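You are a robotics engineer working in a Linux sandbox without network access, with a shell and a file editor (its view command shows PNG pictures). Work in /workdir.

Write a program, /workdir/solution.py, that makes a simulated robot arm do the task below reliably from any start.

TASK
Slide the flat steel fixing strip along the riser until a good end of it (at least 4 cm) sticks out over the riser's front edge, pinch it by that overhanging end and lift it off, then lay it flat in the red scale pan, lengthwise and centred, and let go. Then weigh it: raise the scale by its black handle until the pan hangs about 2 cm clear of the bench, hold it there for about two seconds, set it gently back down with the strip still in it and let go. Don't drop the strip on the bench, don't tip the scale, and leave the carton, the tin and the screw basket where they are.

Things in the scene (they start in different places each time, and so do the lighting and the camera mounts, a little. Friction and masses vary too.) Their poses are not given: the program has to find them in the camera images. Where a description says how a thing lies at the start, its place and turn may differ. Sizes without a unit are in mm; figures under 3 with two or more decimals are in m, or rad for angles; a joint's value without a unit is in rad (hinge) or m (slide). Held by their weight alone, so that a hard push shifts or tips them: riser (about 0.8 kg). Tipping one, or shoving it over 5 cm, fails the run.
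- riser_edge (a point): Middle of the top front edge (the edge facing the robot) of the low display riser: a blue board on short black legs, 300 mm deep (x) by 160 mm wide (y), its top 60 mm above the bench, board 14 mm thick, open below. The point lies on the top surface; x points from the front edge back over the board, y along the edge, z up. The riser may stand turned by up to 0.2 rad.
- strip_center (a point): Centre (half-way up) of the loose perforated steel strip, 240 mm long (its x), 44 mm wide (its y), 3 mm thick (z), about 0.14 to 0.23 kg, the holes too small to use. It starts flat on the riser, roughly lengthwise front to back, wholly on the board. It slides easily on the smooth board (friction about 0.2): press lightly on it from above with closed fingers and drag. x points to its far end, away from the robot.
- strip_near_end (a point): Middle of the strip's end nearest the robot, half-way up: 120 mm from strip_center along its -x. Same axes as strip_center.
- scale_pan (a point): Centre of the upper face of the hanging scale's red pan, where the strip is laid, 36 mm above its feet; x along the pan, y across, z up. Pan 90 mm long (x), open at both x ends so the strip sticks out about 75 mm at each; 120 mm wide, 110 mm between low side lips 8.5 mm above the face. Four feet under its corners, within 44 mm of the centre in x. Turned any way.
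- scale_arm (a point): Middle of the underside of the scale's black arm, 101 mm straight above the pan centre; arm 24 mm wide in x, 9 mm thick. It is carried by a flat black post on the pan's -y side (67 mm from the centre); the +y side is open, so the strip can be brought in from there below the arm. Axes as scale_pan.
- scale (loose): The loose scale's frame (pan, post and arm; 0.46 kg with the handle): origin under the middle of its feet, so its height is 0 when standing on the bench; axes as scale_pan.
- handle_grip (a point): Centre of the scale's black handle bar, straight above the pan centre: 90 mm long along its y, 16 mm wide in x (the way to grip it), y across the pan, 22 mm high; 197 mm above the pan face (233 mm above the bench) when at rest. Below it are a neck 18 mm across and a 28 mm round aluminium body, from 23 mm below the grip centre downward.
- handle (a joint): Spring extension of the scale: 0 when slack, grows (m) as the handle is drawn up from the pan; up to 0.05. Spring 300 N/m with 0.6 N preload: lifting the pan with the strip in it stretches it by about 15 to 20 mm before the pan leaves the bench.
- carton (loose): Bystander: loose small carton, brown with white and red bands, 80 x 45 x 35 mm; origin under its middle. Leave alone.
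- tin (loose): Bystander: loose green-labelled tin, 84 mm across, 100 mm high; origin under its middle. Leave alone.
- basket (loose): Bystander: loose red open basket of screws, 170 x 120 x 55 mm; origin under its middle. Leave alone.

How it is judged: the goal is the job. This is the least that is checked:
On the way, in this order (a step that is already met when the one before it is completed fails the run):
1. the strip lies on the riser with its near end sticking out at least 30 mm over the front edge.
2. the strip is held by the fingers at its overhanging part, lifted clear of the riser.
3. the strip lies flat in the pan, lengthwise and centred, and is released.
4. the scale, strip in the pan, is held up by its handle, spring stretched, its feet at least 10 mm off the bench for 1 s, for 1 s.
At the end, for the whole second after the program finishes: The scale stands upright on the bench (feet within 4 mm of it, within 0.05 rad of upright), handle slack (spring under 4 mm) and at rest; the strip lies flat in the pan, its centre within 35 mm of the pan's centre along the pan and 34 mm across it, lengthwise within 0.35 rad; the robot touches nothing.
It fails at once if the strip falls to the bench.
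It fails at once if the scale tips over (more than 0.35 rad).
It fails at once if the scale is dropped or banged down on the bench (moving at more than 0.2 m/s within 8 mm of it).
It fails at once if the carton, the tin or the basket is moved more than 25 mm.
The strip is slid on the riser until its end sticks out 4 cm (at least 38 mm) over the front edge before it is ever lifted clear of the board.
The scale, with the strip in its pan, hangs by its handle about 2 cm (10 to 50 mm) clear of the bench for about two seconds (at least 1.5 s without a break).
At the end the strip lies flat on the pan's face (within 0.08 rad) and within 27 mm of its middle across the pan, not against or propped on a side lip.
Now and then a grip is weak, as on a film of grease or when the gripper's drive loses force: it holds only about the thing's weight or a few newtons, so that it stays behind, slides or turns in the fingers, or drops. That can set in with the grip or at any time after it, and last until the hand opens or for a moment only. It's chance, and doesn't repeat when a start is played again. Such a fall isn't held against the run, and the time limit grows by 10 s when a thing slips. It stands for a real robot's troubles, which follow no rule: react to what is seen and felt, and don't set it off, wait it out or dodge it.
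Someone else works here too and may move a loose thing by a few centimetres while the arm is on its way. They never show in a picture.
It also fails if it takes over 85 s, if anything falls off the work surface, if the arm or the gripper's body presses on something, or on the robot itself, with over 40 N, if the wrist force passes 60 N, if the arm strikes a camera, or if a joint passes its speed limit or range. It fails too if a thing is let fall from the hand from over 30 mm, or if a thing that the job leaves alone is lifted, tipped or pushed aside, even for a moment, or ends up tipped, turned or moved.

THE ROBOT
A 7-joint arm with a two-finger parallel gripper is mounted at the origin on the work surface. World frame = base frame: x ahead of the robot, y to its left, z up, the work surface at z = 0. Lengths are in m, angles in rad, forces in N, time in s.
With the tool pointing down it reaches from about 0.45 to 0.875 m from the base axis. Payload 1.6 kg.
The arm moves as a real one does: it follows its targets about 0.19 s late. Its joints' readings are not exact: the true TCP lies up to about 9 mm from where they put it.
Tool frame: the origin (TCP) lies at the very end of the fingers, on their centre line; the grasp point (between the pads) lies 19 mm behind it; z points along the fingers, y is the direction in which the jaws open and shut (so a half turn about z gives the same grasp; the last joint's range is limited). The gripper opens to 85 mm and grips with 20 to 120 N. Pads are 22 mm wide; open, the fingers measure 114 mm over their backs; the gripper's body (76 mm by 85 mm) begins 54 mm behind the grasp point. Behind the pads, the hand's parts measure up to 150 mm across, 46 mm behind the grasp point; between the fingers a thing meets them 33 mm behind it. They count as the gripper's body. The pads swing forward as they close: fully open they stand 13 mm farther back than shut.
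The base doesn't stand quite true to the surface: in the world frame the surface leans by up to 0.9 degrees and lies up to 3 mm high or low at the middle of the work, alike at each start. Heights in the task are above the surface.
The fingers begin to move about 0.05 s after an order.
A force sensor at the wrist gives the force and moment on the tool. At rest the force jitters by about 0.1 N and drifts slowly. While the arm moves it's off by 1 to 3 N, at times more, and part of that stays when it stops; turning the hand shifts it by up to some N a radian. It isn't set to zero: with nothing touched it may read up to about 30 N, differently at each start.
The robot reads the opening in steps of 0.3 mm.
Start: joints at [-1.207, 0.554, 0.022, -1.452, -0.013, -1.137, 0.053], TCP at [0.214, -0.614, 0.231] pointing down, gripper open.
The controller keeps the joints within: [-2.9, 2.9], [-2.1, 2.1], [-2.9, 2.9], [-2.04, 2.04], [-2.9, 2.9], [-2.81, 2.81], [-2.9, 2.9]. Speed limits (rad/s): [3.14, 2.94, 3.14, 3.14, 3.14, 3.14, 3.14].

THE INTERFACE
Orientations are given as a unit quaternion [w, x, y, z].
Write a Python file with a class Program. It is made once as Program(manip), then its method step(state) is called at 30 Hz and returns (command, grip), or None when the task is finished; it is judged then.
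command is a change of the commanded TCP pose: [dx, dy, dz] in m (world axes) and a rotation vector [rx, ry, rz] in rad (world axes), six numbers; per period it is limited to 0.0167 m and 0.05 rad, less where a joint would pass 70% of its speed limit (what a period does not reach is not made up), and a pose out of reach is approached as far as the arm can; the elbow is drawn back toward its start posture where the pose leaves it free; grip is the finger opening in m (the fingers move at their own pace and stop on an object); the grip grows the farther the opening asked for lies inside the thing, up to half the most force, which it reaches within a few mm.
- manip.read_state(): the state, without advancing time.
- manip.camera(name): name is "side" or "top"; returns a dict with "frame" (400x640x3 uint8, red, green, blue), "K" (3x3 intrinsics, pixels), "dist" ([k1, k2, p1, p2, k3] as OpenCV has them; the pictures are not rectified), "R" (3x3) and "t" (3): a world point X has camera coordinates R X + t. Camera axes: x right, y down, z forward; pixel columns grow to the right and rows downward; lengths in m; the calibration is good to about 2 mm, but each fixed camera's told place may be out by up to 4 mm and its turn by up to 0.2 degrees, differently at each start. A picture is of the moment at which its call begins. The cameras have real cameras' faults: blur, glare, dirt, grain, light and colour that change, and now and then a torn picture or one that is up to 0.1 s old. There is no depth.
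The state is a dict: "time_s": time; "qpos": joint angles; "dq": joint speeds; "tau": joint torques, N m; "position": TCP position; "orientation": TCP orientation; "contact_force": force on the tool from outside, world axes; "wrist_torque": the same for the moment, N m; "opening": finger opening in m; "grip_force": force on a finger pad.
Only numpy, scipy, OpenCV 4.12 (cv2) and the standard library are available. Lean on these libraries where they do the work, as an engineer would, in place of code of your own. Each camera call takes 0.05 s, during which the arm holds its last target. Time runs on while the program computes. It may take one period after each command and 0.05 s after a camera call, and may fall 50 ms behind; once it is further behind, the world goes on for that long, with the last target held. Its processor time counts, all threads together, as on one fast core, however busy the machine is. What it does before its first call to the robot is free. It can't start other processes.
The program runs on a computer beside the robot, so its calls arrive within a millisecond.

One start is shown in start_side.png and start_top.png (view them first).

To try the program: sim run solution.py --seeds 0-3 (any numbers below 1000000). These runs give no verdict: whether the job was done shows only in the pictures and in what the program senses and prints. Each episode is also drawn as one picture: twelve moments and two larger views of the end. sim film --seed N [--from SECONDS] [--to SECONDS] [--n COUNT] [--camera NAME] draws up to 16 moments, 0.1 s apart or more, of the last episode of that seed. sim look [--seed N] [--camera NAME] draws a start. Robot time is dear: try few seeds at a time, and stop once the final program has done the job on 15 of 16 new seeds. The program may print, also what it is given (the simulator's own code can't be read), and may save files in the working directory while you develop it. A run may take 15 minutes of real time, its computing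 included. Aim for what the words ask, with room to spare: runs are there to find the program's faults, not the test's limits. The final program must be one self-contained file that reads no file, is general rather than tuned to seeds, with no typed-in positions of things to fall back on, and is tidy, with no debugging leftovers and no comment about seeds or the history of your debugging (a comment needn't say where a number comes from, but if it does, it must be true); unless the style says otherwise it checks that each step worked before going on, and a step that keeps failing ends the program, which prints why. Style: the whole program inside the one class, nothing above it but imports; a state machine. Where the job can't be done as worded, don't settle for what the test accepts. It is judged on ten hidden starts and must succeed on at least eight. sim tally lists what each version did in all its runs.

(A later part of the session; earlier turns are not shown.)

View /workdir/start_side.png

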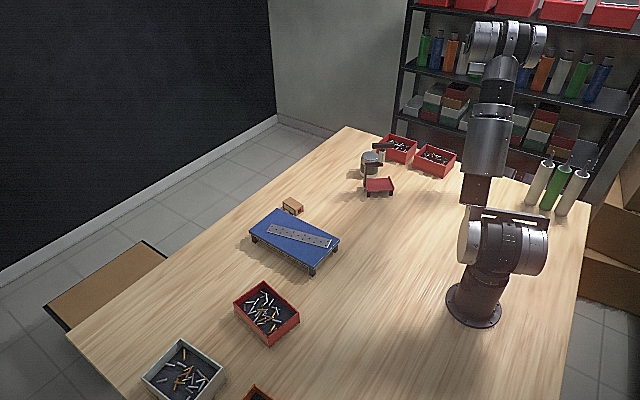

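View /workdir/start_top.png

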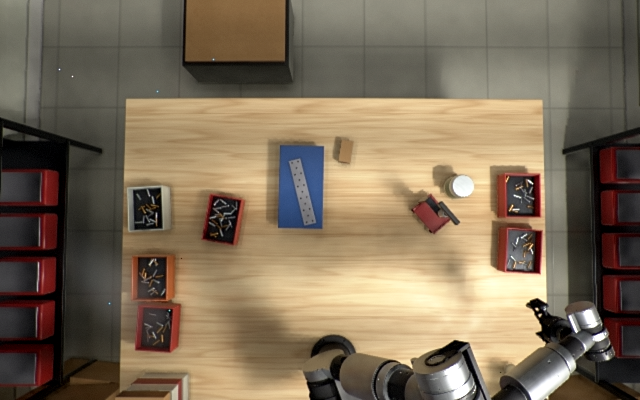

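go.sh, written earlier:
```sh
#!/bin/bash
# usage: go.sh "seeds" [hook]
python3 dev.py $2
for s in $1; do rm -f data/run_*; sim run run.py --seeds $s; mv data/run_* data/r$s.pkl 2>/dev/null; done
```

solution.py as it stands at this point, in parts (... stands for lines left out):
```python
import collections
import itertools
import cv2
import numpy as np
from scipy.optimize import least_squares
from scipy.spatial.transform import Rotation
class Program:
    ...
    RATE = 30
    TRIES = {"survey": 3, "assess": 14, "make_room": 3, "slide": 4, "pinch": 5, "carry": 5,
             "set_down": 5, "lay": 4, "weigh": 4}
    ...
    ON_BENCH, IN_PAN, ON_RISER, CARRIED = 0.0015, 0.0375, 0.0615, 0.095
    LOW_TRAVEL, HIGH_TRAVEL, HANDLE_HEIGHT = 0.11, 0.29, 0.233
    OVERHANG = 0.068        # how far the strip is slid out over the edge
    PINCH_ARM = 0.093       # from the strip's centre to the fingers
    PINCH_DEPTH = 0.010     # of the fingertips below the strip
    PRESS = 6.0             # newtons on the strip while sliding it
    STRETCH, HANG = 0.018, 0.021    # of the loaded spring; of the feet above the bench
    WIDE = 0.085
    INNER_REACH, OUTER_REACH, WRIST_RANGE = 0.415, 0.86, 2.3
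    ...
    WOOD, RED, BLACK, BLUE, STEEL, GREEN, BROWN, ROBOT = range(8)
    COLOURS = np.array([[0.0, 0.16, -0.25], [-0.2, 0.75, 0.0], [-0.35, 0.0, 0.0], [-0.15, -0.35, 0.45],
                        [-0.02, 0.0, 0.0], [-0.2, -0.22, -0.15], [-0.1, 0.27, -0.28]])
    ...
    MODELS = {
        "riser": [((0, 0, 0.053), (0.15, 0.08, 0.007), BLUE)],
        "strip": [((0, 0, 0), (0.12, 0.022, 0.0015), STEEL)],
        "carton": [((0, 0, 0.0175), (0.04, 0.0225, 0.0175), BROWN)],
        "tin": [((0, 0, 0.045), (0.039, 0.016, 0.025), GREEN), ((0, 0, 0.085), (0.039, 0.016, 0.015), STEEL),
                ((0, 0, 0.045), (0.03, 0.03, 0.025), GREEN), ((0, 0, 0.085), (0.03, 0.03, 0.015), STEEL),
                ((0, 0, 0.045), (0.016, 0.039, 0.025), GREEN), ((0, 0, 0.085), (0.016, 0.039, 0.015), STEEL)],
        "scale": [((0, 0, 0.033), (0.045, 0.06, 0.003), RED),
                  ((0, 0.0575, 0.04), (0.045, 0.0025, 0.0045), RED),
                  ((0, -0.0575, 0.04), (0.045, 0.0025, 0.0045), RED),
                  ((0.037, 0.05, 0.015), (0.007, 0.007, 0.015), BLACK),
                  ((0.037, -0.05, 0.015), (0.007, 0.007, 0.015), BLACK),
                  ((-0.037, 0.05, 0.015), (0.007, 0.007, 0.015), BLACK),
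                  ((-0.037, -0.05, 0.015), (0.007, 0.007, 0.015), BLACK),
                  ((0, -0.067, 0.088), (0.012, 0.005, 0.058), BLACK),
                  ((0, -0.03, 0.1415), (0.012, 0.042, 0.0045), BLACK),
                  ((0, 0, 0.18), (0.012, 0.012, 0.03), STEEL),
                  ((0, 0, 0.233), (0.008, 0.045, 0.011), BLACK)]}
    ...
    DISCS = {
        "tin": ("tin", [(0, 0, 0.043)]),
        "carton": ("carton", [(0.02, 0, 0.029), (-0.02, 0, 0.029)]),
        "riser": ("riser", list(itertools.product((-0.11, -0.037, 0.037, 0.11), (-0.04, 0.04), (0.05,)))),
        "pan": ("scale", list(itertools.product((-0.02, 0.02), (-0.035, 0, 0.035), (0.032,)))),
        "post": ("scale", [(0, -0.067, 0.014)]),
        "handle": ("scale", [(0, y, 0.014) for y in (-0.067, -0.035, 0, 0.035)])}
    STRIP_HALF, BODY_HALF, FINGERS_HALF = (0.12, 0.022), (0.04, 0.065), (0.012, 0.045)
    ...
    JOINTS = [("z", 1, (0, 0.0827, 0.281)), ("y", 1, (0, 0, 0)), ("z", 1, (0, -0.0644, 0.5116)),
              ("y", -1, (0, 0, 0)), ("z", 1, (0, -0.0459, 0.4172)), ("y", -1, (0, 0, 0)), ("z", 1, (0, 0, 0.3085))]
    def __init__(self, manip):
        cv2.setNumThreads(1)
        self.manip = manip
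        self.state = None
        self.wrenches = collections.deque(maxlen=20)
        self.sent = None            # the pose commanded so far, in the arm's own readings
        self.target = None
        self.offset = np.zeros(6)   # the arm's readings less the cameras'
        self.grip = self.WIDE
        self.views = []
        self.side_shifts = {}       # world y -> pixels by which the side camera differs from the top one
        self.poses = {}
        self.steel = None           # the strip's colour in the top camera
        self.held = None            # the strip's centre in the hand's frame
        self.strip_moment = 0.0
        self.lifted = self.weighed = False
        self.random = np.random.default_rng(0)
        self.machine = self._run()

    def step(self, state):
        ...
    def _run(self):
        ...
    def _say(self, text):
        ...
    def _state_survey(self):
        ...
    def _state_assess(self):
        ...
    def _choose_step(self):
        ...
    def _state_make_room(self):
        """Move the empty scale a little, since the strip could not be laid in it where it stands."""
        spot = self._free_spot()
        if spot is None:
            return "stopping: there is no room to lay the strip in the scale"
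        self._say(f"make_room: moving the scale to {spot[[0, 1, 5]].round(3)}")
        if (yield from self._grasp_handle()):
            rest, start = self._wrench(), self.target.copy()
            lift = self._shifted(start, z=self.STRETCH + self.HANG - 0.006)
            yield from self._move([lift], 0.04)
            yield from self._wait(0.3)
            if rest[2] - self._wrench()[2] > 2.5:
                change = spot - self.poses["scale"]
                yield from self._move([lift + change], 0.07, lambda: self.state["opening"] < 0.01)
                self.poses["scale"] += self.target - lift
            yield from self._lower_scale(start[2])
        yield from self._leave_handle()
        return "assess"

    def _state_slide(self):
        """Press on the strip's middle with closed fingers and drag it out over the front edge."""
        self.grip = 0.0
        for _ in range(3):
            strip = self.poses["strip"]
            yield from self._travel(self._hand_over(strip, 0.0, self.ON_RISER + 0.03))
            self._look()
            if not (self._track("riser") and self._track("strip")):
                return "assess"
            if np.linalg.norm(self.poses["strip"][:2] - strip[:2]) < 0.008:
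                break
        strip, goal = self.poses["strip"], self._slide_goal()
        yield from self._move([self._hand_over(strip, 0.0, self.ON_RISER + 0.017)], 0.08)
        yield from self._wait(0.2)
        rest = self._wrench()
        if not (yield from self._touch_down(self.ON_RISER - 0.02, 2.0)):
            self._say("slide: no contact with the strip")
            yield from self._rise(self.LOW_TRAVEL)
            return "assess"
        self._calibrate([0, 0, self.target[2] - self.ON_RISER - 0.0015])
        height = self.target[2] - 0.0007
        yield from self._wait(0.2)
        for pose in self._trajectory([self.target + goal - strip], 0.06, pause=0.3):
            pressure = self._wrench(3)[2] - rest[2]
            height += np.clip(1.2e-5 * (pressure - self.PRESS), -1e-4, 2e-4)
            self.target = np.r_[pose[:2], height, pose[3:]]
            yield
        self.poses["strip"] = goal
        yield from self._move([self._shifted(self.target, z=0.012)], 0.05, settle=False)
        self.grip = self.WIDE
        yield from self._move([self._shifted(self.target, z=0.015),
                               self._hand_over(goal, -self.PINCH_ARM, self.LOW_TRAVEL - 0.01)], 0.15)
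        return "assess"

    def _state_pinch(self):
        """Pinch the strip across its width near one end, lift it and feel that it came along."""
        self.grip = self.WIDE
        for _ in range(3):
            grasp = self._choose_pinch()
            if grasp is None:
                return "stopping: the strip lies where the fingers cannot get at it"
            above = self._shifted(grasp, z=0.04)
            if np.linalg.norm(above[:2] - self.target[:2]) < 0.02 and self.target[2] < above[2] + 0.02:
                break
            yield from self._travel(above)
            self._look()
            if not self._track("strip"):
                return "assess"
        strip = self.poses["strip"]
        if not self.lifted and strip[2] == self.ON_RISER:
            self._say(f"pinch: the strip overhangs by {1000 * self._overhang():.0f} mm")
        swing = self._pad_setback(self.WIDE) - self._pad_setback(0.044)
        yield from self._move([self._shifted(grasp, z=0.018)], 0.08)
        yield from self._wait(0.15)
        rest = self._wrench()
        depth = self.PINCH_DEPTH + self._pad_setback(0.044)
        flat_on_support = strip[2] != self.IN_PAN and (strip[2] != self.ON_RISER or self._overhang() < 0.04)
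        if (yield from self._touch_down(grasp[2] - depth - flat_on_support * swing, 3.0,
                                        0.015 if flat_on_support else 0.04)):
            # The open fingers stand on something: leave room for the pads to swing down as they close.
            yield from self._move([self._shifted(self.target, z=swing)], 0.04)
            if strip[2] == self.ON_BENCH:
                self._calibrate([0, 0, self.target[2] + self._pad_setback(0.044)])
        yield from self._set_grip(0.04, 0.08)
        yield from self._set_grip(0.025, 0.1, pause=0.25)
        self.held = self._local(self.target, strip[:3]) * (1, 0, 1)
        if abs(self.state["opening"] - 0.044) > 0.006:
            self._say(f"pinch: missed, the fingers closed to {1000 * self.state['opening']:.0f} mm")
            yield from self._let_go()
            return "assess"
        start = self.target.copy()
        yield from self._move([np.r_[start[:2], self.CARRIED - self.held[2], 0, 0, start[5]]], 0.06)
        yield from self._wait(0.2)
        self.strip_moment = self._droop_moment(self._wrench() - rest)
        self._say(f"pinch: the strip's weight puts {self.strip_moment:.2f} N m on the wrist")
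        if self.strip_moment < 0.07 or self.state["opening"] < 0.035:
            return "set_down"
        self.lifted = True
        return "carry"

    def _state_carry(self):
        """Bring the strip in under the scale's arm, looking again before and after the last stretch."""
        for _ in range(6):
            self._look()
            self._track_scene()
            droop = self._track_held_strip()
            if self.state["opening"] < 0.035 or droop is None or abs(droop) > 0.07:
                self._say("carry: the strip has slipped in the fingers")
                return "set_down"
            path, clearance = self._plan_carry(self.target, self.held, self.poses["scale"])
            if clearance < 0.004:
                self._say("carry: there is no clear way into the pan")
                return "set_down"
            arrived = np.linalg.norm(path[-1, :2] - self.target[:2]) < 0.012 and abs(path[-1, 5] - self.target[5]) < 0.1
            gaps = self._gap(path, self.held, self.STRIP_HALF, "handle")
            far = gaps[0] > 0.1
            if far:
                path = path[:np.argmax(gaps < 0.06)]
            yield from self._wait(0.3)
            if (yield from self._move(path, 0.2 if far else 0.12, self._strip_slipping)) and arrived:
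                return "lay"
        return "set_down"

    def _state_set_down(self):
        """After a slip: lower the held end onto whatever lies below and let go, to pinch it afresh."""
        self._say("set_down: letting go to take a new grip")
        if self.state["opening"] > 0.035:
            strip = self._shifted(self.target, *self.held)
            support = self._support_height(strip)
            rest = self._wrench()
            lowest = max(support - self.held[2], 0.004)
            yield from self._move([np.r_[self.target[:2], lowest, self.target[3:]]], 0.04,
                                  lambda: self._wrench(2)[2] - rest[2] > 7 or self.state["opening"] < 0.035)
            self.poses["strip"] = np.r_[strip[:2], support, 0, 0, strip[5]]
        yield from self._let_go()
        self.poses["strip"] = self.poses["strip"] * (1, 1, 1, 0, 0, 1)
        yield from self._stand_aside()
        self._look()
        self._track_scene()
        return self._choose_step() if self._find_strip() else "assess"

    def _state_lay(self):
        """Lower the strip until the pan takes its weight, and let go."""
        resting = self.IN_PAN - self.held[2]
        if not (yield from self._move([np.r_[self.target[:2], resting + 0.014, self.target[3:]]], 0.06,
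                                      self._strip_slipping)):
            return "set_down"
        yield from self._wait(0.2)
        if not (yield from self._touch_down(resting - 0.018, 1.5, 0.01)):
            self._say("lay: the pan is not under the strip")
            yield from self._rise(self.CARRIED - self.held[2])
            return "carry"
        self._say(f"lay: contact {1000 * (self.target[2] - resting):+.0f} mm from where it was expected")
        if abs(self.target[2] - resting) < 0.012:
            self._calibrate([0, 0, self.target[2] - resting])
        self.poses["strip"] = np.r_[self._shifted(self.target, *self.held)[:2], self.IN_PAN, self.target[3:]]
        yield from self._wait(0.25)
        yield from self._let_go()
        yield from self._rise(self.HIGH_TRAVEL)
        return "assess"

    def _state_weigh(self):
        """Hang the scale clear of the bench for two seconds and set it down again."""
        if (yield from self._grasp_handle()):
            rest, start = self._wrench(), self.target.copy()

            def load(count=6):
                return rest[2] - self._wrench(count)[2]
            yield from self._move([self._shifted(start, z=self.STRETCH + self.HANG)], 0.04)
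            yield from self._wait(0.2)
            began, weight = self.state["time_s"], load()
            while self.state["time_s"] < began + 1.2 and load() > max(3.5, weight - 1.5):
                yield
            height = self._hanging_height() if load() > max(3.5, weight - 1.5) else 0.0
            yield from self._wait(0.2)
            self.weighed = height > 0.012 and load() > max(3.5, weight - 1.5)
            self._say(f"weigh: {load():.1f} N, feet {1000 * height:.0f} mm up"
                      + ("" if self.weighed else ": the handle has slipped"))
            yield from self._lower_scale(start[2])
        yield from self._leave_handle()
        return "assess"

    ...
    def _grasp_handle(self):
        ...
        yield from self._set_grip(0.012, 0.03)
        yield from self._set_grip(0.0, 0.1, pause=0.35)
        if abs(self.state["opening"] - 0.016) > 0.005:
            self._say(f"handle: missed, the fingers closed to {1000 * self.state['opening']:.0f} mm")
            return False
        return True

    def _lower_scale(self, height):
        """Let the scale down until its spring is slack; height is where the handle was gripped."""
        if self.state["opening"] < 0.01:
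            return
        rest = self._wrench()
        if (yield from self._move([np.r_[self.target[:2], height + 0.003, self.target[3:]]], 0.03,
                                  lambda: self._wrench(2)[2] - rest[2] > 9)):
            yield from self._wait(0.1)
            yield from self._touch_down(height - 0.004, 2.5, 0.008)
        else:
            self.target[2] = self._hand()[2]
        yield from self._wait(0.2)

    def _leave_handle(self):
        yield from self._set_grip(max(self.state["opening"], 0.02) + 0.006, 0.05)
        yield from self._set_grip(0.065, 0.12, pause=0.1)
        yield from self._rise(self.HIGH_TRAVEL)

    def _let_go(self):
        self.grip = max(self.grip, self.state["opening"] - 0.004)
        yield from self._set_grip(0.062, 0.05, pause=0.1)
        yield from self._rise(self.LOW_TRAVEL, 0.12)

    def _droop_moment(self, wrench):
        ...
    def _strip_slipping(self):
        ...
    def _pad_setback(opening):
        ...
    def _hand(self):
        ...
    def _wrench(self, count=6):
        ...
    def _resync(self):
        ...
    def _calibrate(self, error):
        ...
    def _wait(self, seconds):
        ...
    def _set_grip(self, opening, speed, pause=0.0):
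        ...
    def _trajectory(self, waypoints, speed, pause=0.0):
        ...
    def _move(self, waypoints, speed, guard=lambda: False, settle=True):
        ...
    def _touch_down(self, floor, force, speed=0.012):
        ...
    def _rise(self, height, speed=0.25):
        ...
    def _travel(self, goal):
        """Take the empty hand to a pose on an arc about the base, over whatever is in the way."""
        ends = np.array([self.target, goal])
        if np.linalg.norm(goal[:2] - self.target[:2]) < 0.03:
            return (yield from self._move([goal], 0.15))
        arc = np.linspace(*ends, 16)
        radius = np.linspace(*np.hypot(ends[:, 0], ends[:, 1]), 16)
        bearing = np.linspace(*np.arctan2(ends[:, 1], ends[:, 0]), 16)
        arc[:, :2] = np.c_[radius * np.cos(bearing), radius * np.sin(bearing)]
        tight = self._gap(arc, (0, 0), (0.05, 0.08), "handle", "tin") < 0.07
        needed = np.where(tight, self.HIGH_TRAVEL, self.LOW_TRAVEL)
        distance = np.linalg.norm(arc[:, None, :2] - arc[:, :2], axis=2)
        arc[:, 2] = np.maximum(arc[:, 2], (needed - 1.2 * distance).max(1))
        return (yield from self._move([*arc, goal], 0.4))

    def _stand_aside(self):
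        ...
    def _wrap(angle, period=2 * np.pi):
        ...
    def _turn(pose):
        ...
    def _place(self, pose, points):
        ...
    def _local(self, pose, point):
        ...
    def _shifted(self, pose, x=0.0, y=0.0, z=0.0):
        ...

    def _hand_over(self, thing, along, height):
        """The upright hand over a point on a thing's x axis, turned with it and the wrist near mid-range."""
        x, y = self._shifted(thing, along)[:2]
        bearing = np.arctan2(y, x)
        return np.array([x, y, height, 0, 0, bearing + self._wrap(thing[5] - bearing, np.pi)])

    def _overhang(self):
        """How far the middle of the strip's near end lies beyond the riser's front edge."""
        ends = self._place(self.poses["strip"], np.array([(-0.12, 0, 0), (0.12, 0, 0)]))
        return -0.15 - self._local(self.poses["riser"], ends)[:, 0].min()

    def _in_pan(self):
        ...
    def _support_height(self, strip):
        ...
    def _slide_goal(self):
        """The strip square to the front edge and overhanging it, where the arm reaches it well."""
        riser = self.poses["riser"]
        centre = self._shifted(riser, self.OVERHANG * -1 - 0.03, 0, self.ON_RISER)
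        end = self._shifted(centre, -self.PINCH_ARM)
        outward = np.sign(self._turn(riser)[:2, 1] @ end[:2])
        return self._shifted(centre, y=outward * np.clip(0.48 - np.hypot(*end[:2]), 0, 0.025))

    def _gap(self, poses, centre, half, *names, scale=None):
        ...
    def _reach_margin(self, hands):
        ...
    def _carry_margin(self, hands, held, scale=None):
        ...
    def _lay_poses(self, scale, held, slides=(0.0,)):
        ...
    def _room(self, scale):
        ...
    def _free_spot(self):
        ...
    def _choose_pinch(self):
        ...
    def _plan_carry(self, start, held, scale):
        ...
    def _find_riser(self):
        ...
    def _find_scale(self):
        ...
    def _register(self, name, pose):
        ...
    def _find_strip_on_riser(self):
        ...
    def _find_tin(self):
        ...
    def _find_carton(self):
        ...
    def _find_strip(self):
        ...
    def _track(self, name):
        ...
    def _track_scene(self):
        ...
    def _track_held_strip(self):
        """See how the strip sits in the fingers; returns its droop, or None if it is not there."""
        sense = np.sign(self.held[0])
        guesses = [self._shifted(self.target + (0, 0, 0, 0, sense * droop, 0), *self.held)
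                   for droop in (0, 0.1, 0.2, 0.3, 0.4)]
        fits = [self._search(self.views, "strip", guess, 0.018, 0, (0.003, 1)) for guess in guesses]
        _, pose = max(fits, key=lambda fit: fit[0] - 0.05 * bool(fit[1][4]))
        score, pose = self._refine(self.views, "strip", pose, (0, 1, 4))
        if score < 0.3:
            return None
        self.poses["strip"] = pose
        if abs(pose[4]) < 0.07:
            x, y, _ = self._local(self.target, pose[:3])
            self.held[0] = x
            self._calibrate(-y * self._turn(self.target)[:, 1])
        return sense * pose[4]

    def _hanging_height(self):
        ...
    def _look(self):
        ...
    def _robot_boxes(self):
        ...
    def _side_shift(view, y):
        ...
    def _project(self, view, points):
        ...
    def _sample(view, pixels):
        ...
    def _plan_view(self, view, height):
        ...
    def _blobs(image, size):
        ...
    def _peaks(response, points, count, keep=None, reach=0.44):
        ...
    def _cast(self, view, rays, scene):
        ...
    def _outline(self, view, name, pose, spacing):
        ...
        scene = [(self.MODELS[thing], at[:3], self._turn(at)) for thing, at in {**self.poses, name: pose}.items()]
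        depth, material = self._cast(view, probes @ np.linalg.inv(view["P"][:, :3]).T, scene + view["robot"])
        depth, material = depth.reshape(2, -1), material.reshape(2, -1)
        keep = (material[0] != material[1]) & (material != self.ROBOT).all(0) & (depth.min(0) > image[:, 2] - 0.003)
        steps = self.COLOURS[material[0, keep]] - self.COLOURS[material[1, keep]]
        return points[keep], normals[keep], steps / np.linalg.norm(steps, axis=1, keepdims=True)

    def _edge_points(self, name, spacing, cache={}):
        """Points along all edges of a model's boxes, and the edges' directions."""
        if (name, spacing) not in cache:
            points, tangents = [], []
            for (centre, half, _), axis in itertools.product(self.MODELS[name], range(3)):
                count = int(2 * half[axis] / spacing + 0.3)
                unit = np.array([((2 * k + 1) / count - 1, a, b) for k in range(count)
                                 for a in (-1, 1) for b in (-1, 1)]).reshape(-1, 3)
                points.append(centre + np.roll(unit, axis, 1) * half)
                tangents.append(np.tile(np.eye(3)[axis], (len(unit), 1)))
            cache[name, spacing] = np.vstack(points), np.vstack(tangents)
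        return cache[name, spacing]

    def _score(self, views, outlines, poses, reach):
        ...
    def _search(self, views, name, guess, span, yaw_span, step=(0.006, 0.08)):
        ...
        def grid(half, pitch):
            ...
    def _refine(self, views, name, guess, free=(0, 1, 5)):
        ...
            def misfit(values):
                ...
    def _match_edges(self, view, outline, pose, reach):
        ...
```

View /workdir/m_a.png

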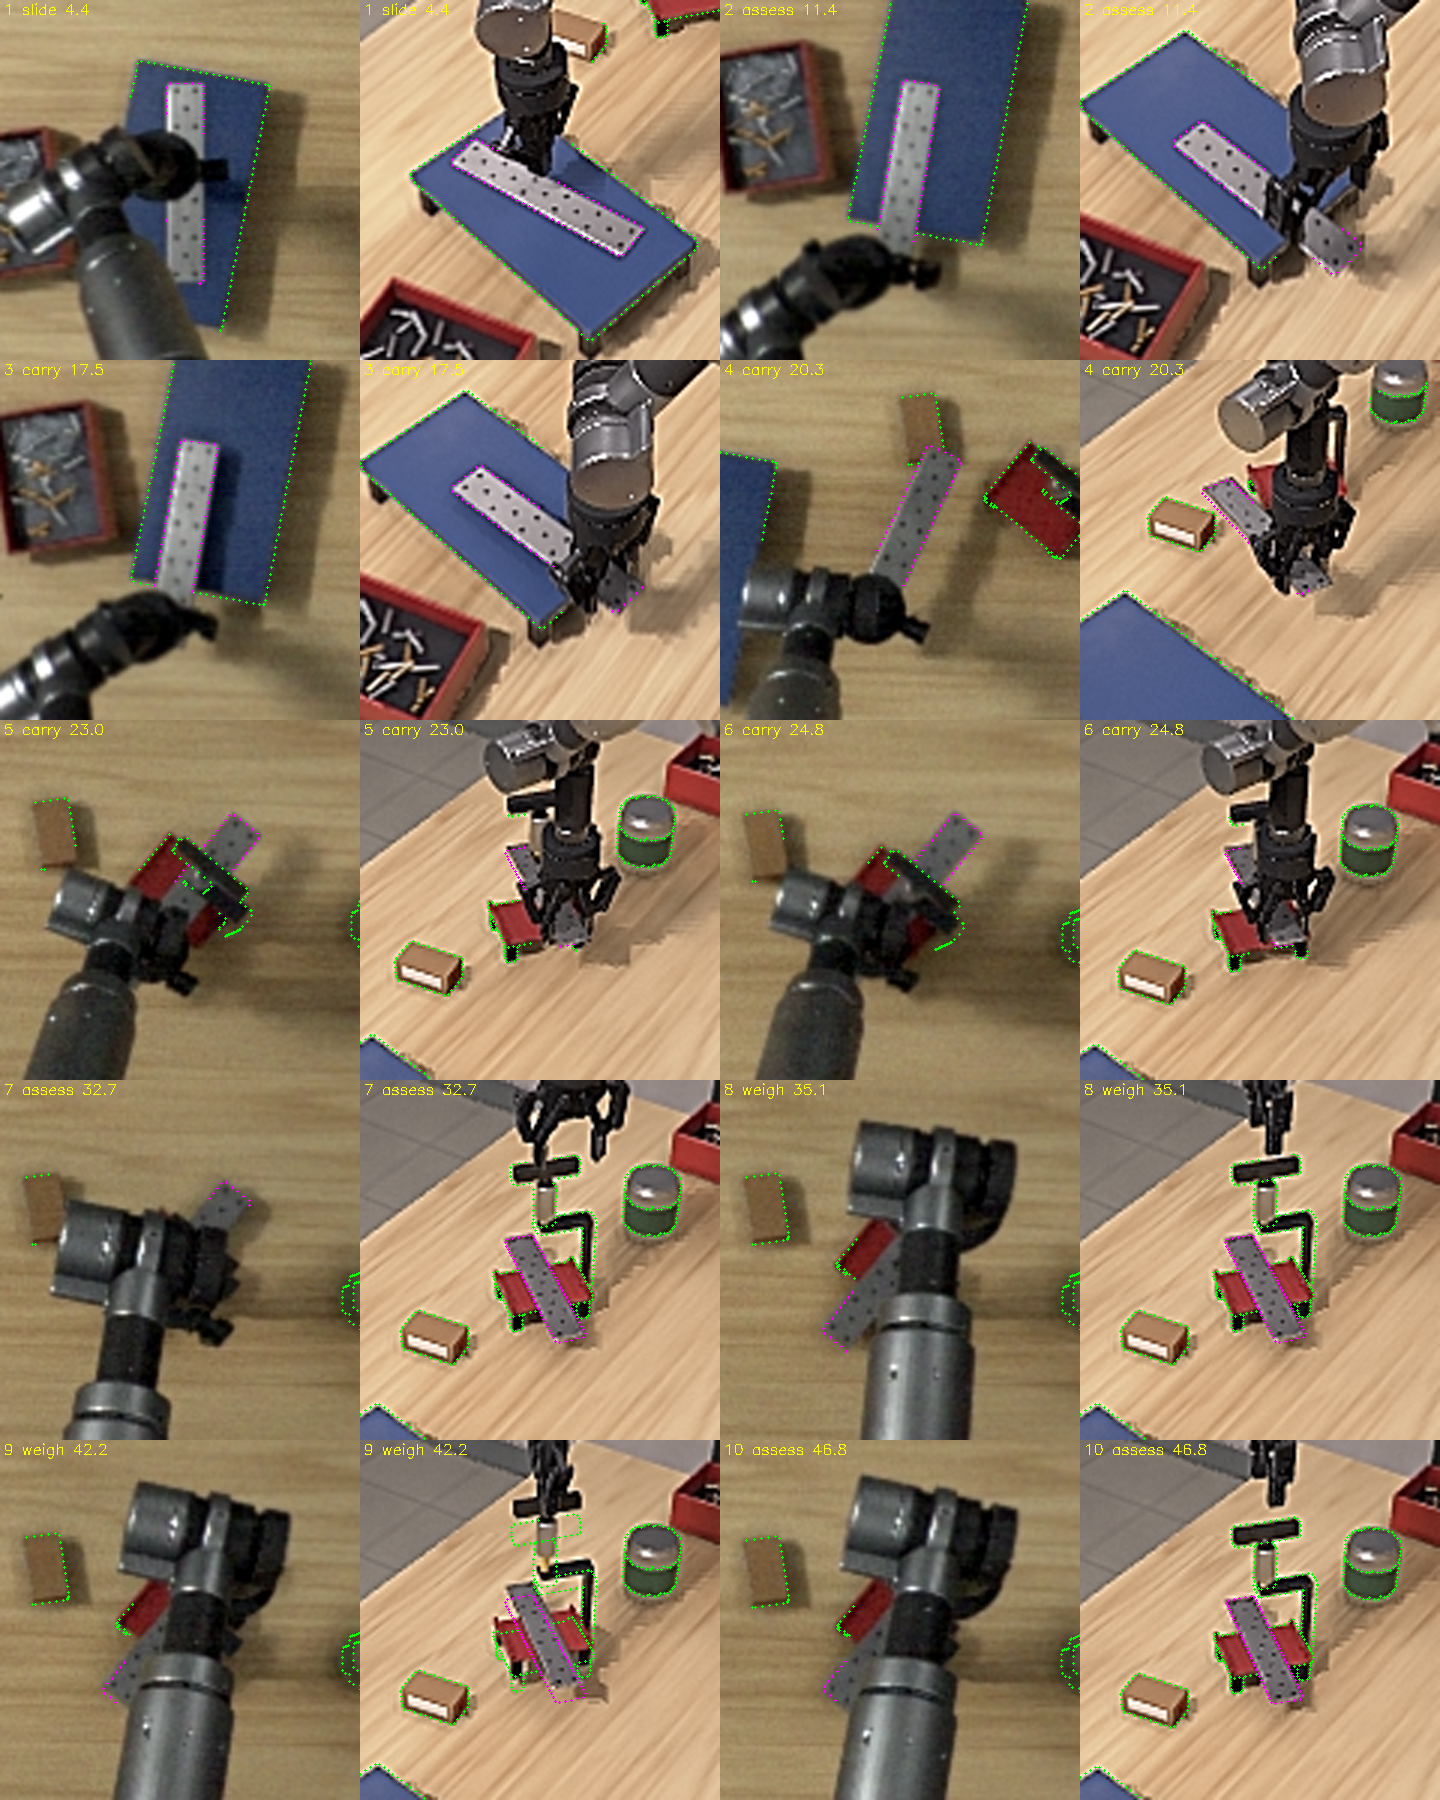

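```bash
cd /workdir; python3 - <<'E'
import re
s=open('solution.py').read()
def rep(a,b,n=1):
    global s
    assert s.count(a)>=1,a
    s=s.replace(a,b)
s=re.sub(r"strip\[2\] == (self\.\w+)",r"self._lies(\1)",s)
s=re.sub(r"strip\[2\] != (self\.\w+)",r"not self._lies(\1)",s)
rep('''    def _overhang(self):''','''    def _lies(self, height):
        """Whether the strip lies flat at a height."""
        return np.allclose(self.poses["strip"][2:5], (height, 0, 0), atol=1e-4)

    def _overhang(self):''')
rep("spacing, cache={}):","spacing):"); rep("not in cache:","not in self.edge_cache:"); rep("cache[name, spacing]","self.edge_cache[name, spacing]")
rep("        self.poses = {}\n","        self.poses = {}\n        self.edge_cache = {}\n")
rep("self.OVERHANG * -1 - 0.03","-0.03 - self.OVERHANG")
rep("            yield from self._wait(0.3)\n            if (yield from self._move(path","            if (yield from self._move(path")
rep("abs(droop) > 0.07","abs(droop) > 0.13"); rep("abs(pose[4]) < 0.07","abs(pose[4]) < 0.13")
# handle load against the free hand
rep("        self.strip_moment = 0.0\n","        self.strip_moment = 0.0\n        self.free_wrench = None     # the wrist's reading before the handle was gripped\n")
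rep("""        rest = self._wrench()
        while self.grip > 0.019:""","""        rest = self.free_wrench = self._wrench()
        while self.grip > 0.019:""")
a=s.index("    def _lower_scale"); b=s.index("    def _leave_handle")
s=s[:a]+'''    def _load(self, count=4):
        """The weight that hangs on the handle."""
        return self.free_wrench[2] - self._wrench(count)[2]

    def _lower_scale(self, height):
        """Let the scale down until its spring is slack; height is where the handle was gripped."""
        for goal, speed in ((height + 0.003, 0.03), (height - 0.012, 0.008)):
            if not (yield from self._move([np.r_[self.target[:2], goal, self.target[3:]]], speed,
                                          lambda: self._load(2) < 0.3)):
                break
        self.target[2] = self._hand()[2]
        yield from self._wait(0.2)

'''+s[b:]
a=s.index("            rest, start = self._wrench(), self.target.copy()\n\n            def load"); b=s.index("            yield from self._lower_scale(start[2])",a)
s=s[:a]+'''            start = self.target.copy()
            yield from self._move([self._shifted(start, z=self.STRETCH + self.HANG)], 0.04)
            began, least = self.state["time_s"], max(4.0, self._load() - 1.8)
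            while self.state["time_s"] < began + 1.4 and self._load() > least:
                yield
            height = self._hanging_height() if self._load() > least else 0.0
            yield from self._wait(0.15)
            self.weighed = height > 0.012 and self._load() > least
            self._say(f"weigh: {self._load():.1f} N, feet {1000 * height:.0f} mm up"
                      + ("" if self.weighed else ": the handle has slipped"))
'''+s[b:]
rep("            rest, start = self._wrench(), self.target.copy()\n            lift","            start = self.target.copy()\n            lift")
rep("""            yield from self._wait(0.3)
            if rest[2] - self._wrench()[2] > 2.5:""","""            if self._load() > 2.5:""")
rep("""lambda: self.state["opening"] < 0.01)
                self.poses""","""lambda: self._load() < 2.0)
                self.poses""")
rep("""        yield from self._set_grip(max(self.state["opening"], 0.02) + 0.006, 0.05)
""","""        self.grip = max(self.grip, self.state["opening"] - 0.004)
        yield from self._set_grip(self.grip + 0.012, 0.05)
""")
rep("""        yield from self._let_go()
        yield from self._rise(self.HIGH_TRAVEL)
""","""        yield from self._let_go(self.HIGH_TRAVEL)
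""")
rep("""    def _let_go(self):""","""    def _let_go(self, height=LOW_TRAVEL):""")
rep("self._rise(self.LOW_TRAVEL, 0.12)","self._rise(height)")
rep("resting + 0.014, self.target[3:]]], 0.06","resting + 0.012, self.target[3:]]], 0.08")
rep("self._move([*arc, goal], 0.4)","self._move([*arc, goal], 0.42)")
rep("self.ON_RISER + 0.017)], 0.08)\n        yield from self._wait(0.2)","self.ON_RISER + 0.015)], 0.08)\n        yield from self._wait(0.1)")
rep("[self.target + goal - strip], 0.06, pause=0.3)","[self.target + goal - strip], 0.07, pause=0.25)")
open('solution.py','w').write(s)
E
./go.sh "0 1 14 9"
```

```text
seed 0: ran (52.55 s, 2.08 s of it while the program computed)
  peaks (forces smoothed over 0.04 s; joint_speed as a share of its limit): {'wrist_N': 11.24, 'joint_speed': 0.37}
  printed:
      0.0 s  > survey
      0.9 s  > make_room
      0.9 s  make_room: moving the scale to [ 0.536 -0.111 -0.033]
      6.9 s     calib [-0.0039  0.0001 -0.    ]
     13.6 s  > assess
     14.1 s  > slide
     18.7 s     calib [ 0.      0.     -0.0015]
     22.7 s  > assess
     23.2 s  > pinch
     23.2 s  pinch: the strip overhangs by 65 mm
     26.9 s  pinch: the strip's weight puts 0.17 N m on the wrist
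     26.9 s  > carry
     26.9 s     held [0.0914 0.     0.013 ] droop 0.065 offset [-0.0038  0.0006 -0.0015]
     29.0 s     held [0.0892 0.     0.013 ] droop 0.083 offset [-0.0036  0.0019 -0.0015]
     31.1 s     held [0.0922 0.     0.013 ] droop 0.08 offset [-0.0034  0.0043 -0.0015]
     32.1 s  > lay
     34.9 s  lay: contact -3 mm from where it was expected
     34.9 s     calib [ 0.      0.     -0.0028]
     37.4 s  > assess
     37.4 s     track strip True [-0.007  0.002  0.001]
     37.9 s  the strip lies -7 mm along, +3 mm across, -0.03 rad in the pan
     37.9 s  > weigh
     46.8 s  weigh: 6.4 N, feet 22 mm up
     50.7 s  > assess
     50.7 s     track strip True [ 0.005  0.    -0.002]
     51.2 s  the strip lies -5 mm along, +5 mm across, -0.05 rad in the pan
     51.2 s  done: the strip is weighed and lies in the pan
seed 0 drawn, picture: /workdir/pics/film_21_0.png
1 run
seed 1: ran (43.27 s, 1.17 s of it while the program computed)
  peaks (forces smoothed over 0.04 s; joint_speed as a share of its limit): {'wrist_N': 10.9, 'joint_speed': 0.41}
  printed:
      0.0 s  > survey
      0.6 s  > slide
      6.4 s     calib [ 0.      0.     -0.0019]
     10.1 s  > assess
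     10.1 s     track strip True [0.002 0.003 0.127]
     10.6 s  > pinch
     10.6 s  pinch: the strip overhangs by 64 mm
     14.4 s  pinch: the strip's weight puts 0.21 N m on the wrist
     14.4 s  > carry
     14.4 s     held [ 0.0928 -0.      0.013 ] droop 0.055 offset [ 0.0002 -0.0007 -0.0019]
     17.8 s     held [ 0.0897 -0.      0.013 ] droop 0.043 offset [ 0.0045 -0.0051 -0.0019]
     21.9 s     held [ 0.087 -0.     0.013] droop 0.045 offset [ 0.0039 -0.0031 -0.0019]
     22.8 s  > lay
     25.6 s  lay: contact -3 mm from where it was expected
     25.6 s     calib [ 0.      0.     -0.0031]
     28.1 s  > assess
     28.1 s     track tin True [-0.002  0.007  0.   ]
     28.1 s     track strip True [ 0.005  0.002 -0.016]
     28.6 s  the strip lies -4 mm along, +1 mm across, -0.03 rad in the pan
     28.6 s  > weigh
     37.5 s  weigh: 6.7 N, feet 18 mm up
     41.4 s  > assess
     41.9 s  the strip lies -6 mm along, +0 mm across, -0.02 rad in the pan
     41.9 s  done: the strip is weighed and lies in the pan
seed 1 drawn, picture: /workdir/pics/film_22_1.png
1 run
seed 14: ran (52.14 s, 2.58 s of it while the program computed)
  peaks (forces smoothed over 0.04 s; joint_speed as a share of its limit): {'wrist_N': 12.66, 'joint_speed': 0.38}
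  printed:
      0.0 s  > survey
      0.7 s  > slide
      6.6 s     calib [ 0.      0.     -0.0002]
     10.4 s  > assess
     10.9 s  > pinch
     10.9 s  pinch: the strip overhangs by 65 mm
     14.7 s  pinch: the strip's weight puts -0.01 N m on the wrist
     14.7 s  > set_down
     14.7 s  set_down: letting go to take a new grip
     17.6 s  the strip is found at [0.425 0.292 0.062 0.    0.    0.151]
     17.6 s  > pinch
     19.9 s  pinch: the strip overhangs by 65 mm
     24.1 s  pinch: the strip's weight puts 0.18 N m on the wrist
     24.1 s  > carry
     24.1 s     held [0.093 0.    0.013] droop 0.08 offset [ 0.0001 -0.0007 -0.0002]
     27.3 s     held [0.0941 0.     0.013 ] droop 0.016 offset [ 0.0019  0.0012 -0.0002]
     30.4 s     held [0.0922 0.     0.013 ] droop 0.037 offset [ 0.0031  0.0031 -0.0002]
     31.3 s  > lay
     34.1 s  lay: contact -3 mm from where it was expected
     34.1 s     calib [ 0.      0.     -0.0028]
     36.6 s  > assess
     36.6 s     track scale True [0.003 0.004 0.028]
     37.1 s  the strip lies -0 mm along, +4 mm across, -0.02 rad in the pan
     37.1 s  > weigh
     46.2 s  weigh: 6.7 N, feet 21 mm up
     50.2 s  > assess
     50.8 s  the strip lies -4 mm along, +4 mm across, -0.01 rad in the pan
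     50.8 s  done: the strip is weighed and lies in the pan
seed 14 drawn, picture: /workdir/pics/film_23_14.png
1 run
seed 9: ran (55.22 s, 2.78 s of it while the program computed)
  peaks (forces smoothed over 0.04 s; joint_speed as a share of its limit): {'wrist_N': 10.88, 'joint_speed': 0.42}; upsets: ['scale was moved 22 mm at 30.8 s']
  printed:
      0.0 s  > survey
      0.8 s  > make_room
      0.8 s  make_room: moving the scale to [ 0.463 -0.335 -2.193]
     13.5 s  > assess
     14.0 s  > slide
     18.6 s     calib [ 0.      0.     -0.0018]
     22.6 s  > assess
     22.6 s     track tin True [ 0.005 -0.005  0.   ]
     23.1 s  > pinch
     23.1 s  pinch: the strip overhangs by 64 mm
     27.0 s  pinch: the strip's weight puts 0.19 N m on the wrist
     27.0 s  > carry
     27.0 s     held [ 0.0908 -0.      0.013 ] droop 0.064 offset [-0.      0.0007 -0.0018]
     29.3 s     held [ 0.0912 -0.      0.013 ] droop 0.031 offset [-0.0103 -0.0014 -0.0018]
     31.8 s     track scale True [-0.015 -0.012  0.056]
     31.8 s     held [ 0.096 -0.     0.013] droop 0.077 offset [-0.0138  0.0014 -0.0018]
     33.1 s     held [ 0.0935 -0.      0.013 ] droop 0.007 offset [-0.0115 -0.0002 -0.0018]
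     34.0 s  > lay
     36.8 s  lay: contact -3 mm from where it was expected
     36.8 s     calib [ 0.      0.     -0.0031]
     39.3 s  > assess
     39.3 s     track scale True [-0.004  0.003 -0.01 ]
     39.3 s     track tin True [0.001 0.006 0.   ]
     39.3 s     track strip True [-0.004 -0.002  0.042]
     39.8 s  the strip lies +4 mm along, +3 mm across, +0.05 rad in the pan
     39.8 s  > weigh
     45.0 s     calib [0.0054 0.0071 0.    ]
     49.3 s  weigh: 6.5 N, feet 19 mm up
     53.2 s  > assess
     53.8 s  the strip lies +4 mm along, -1 mm across, +0.03 rad in the pan
     53.8 s  done: the strip is weighed and lies in the pan
seed 9 drawn, picture: /workdir/pics/film_24_9.png
1 run
```

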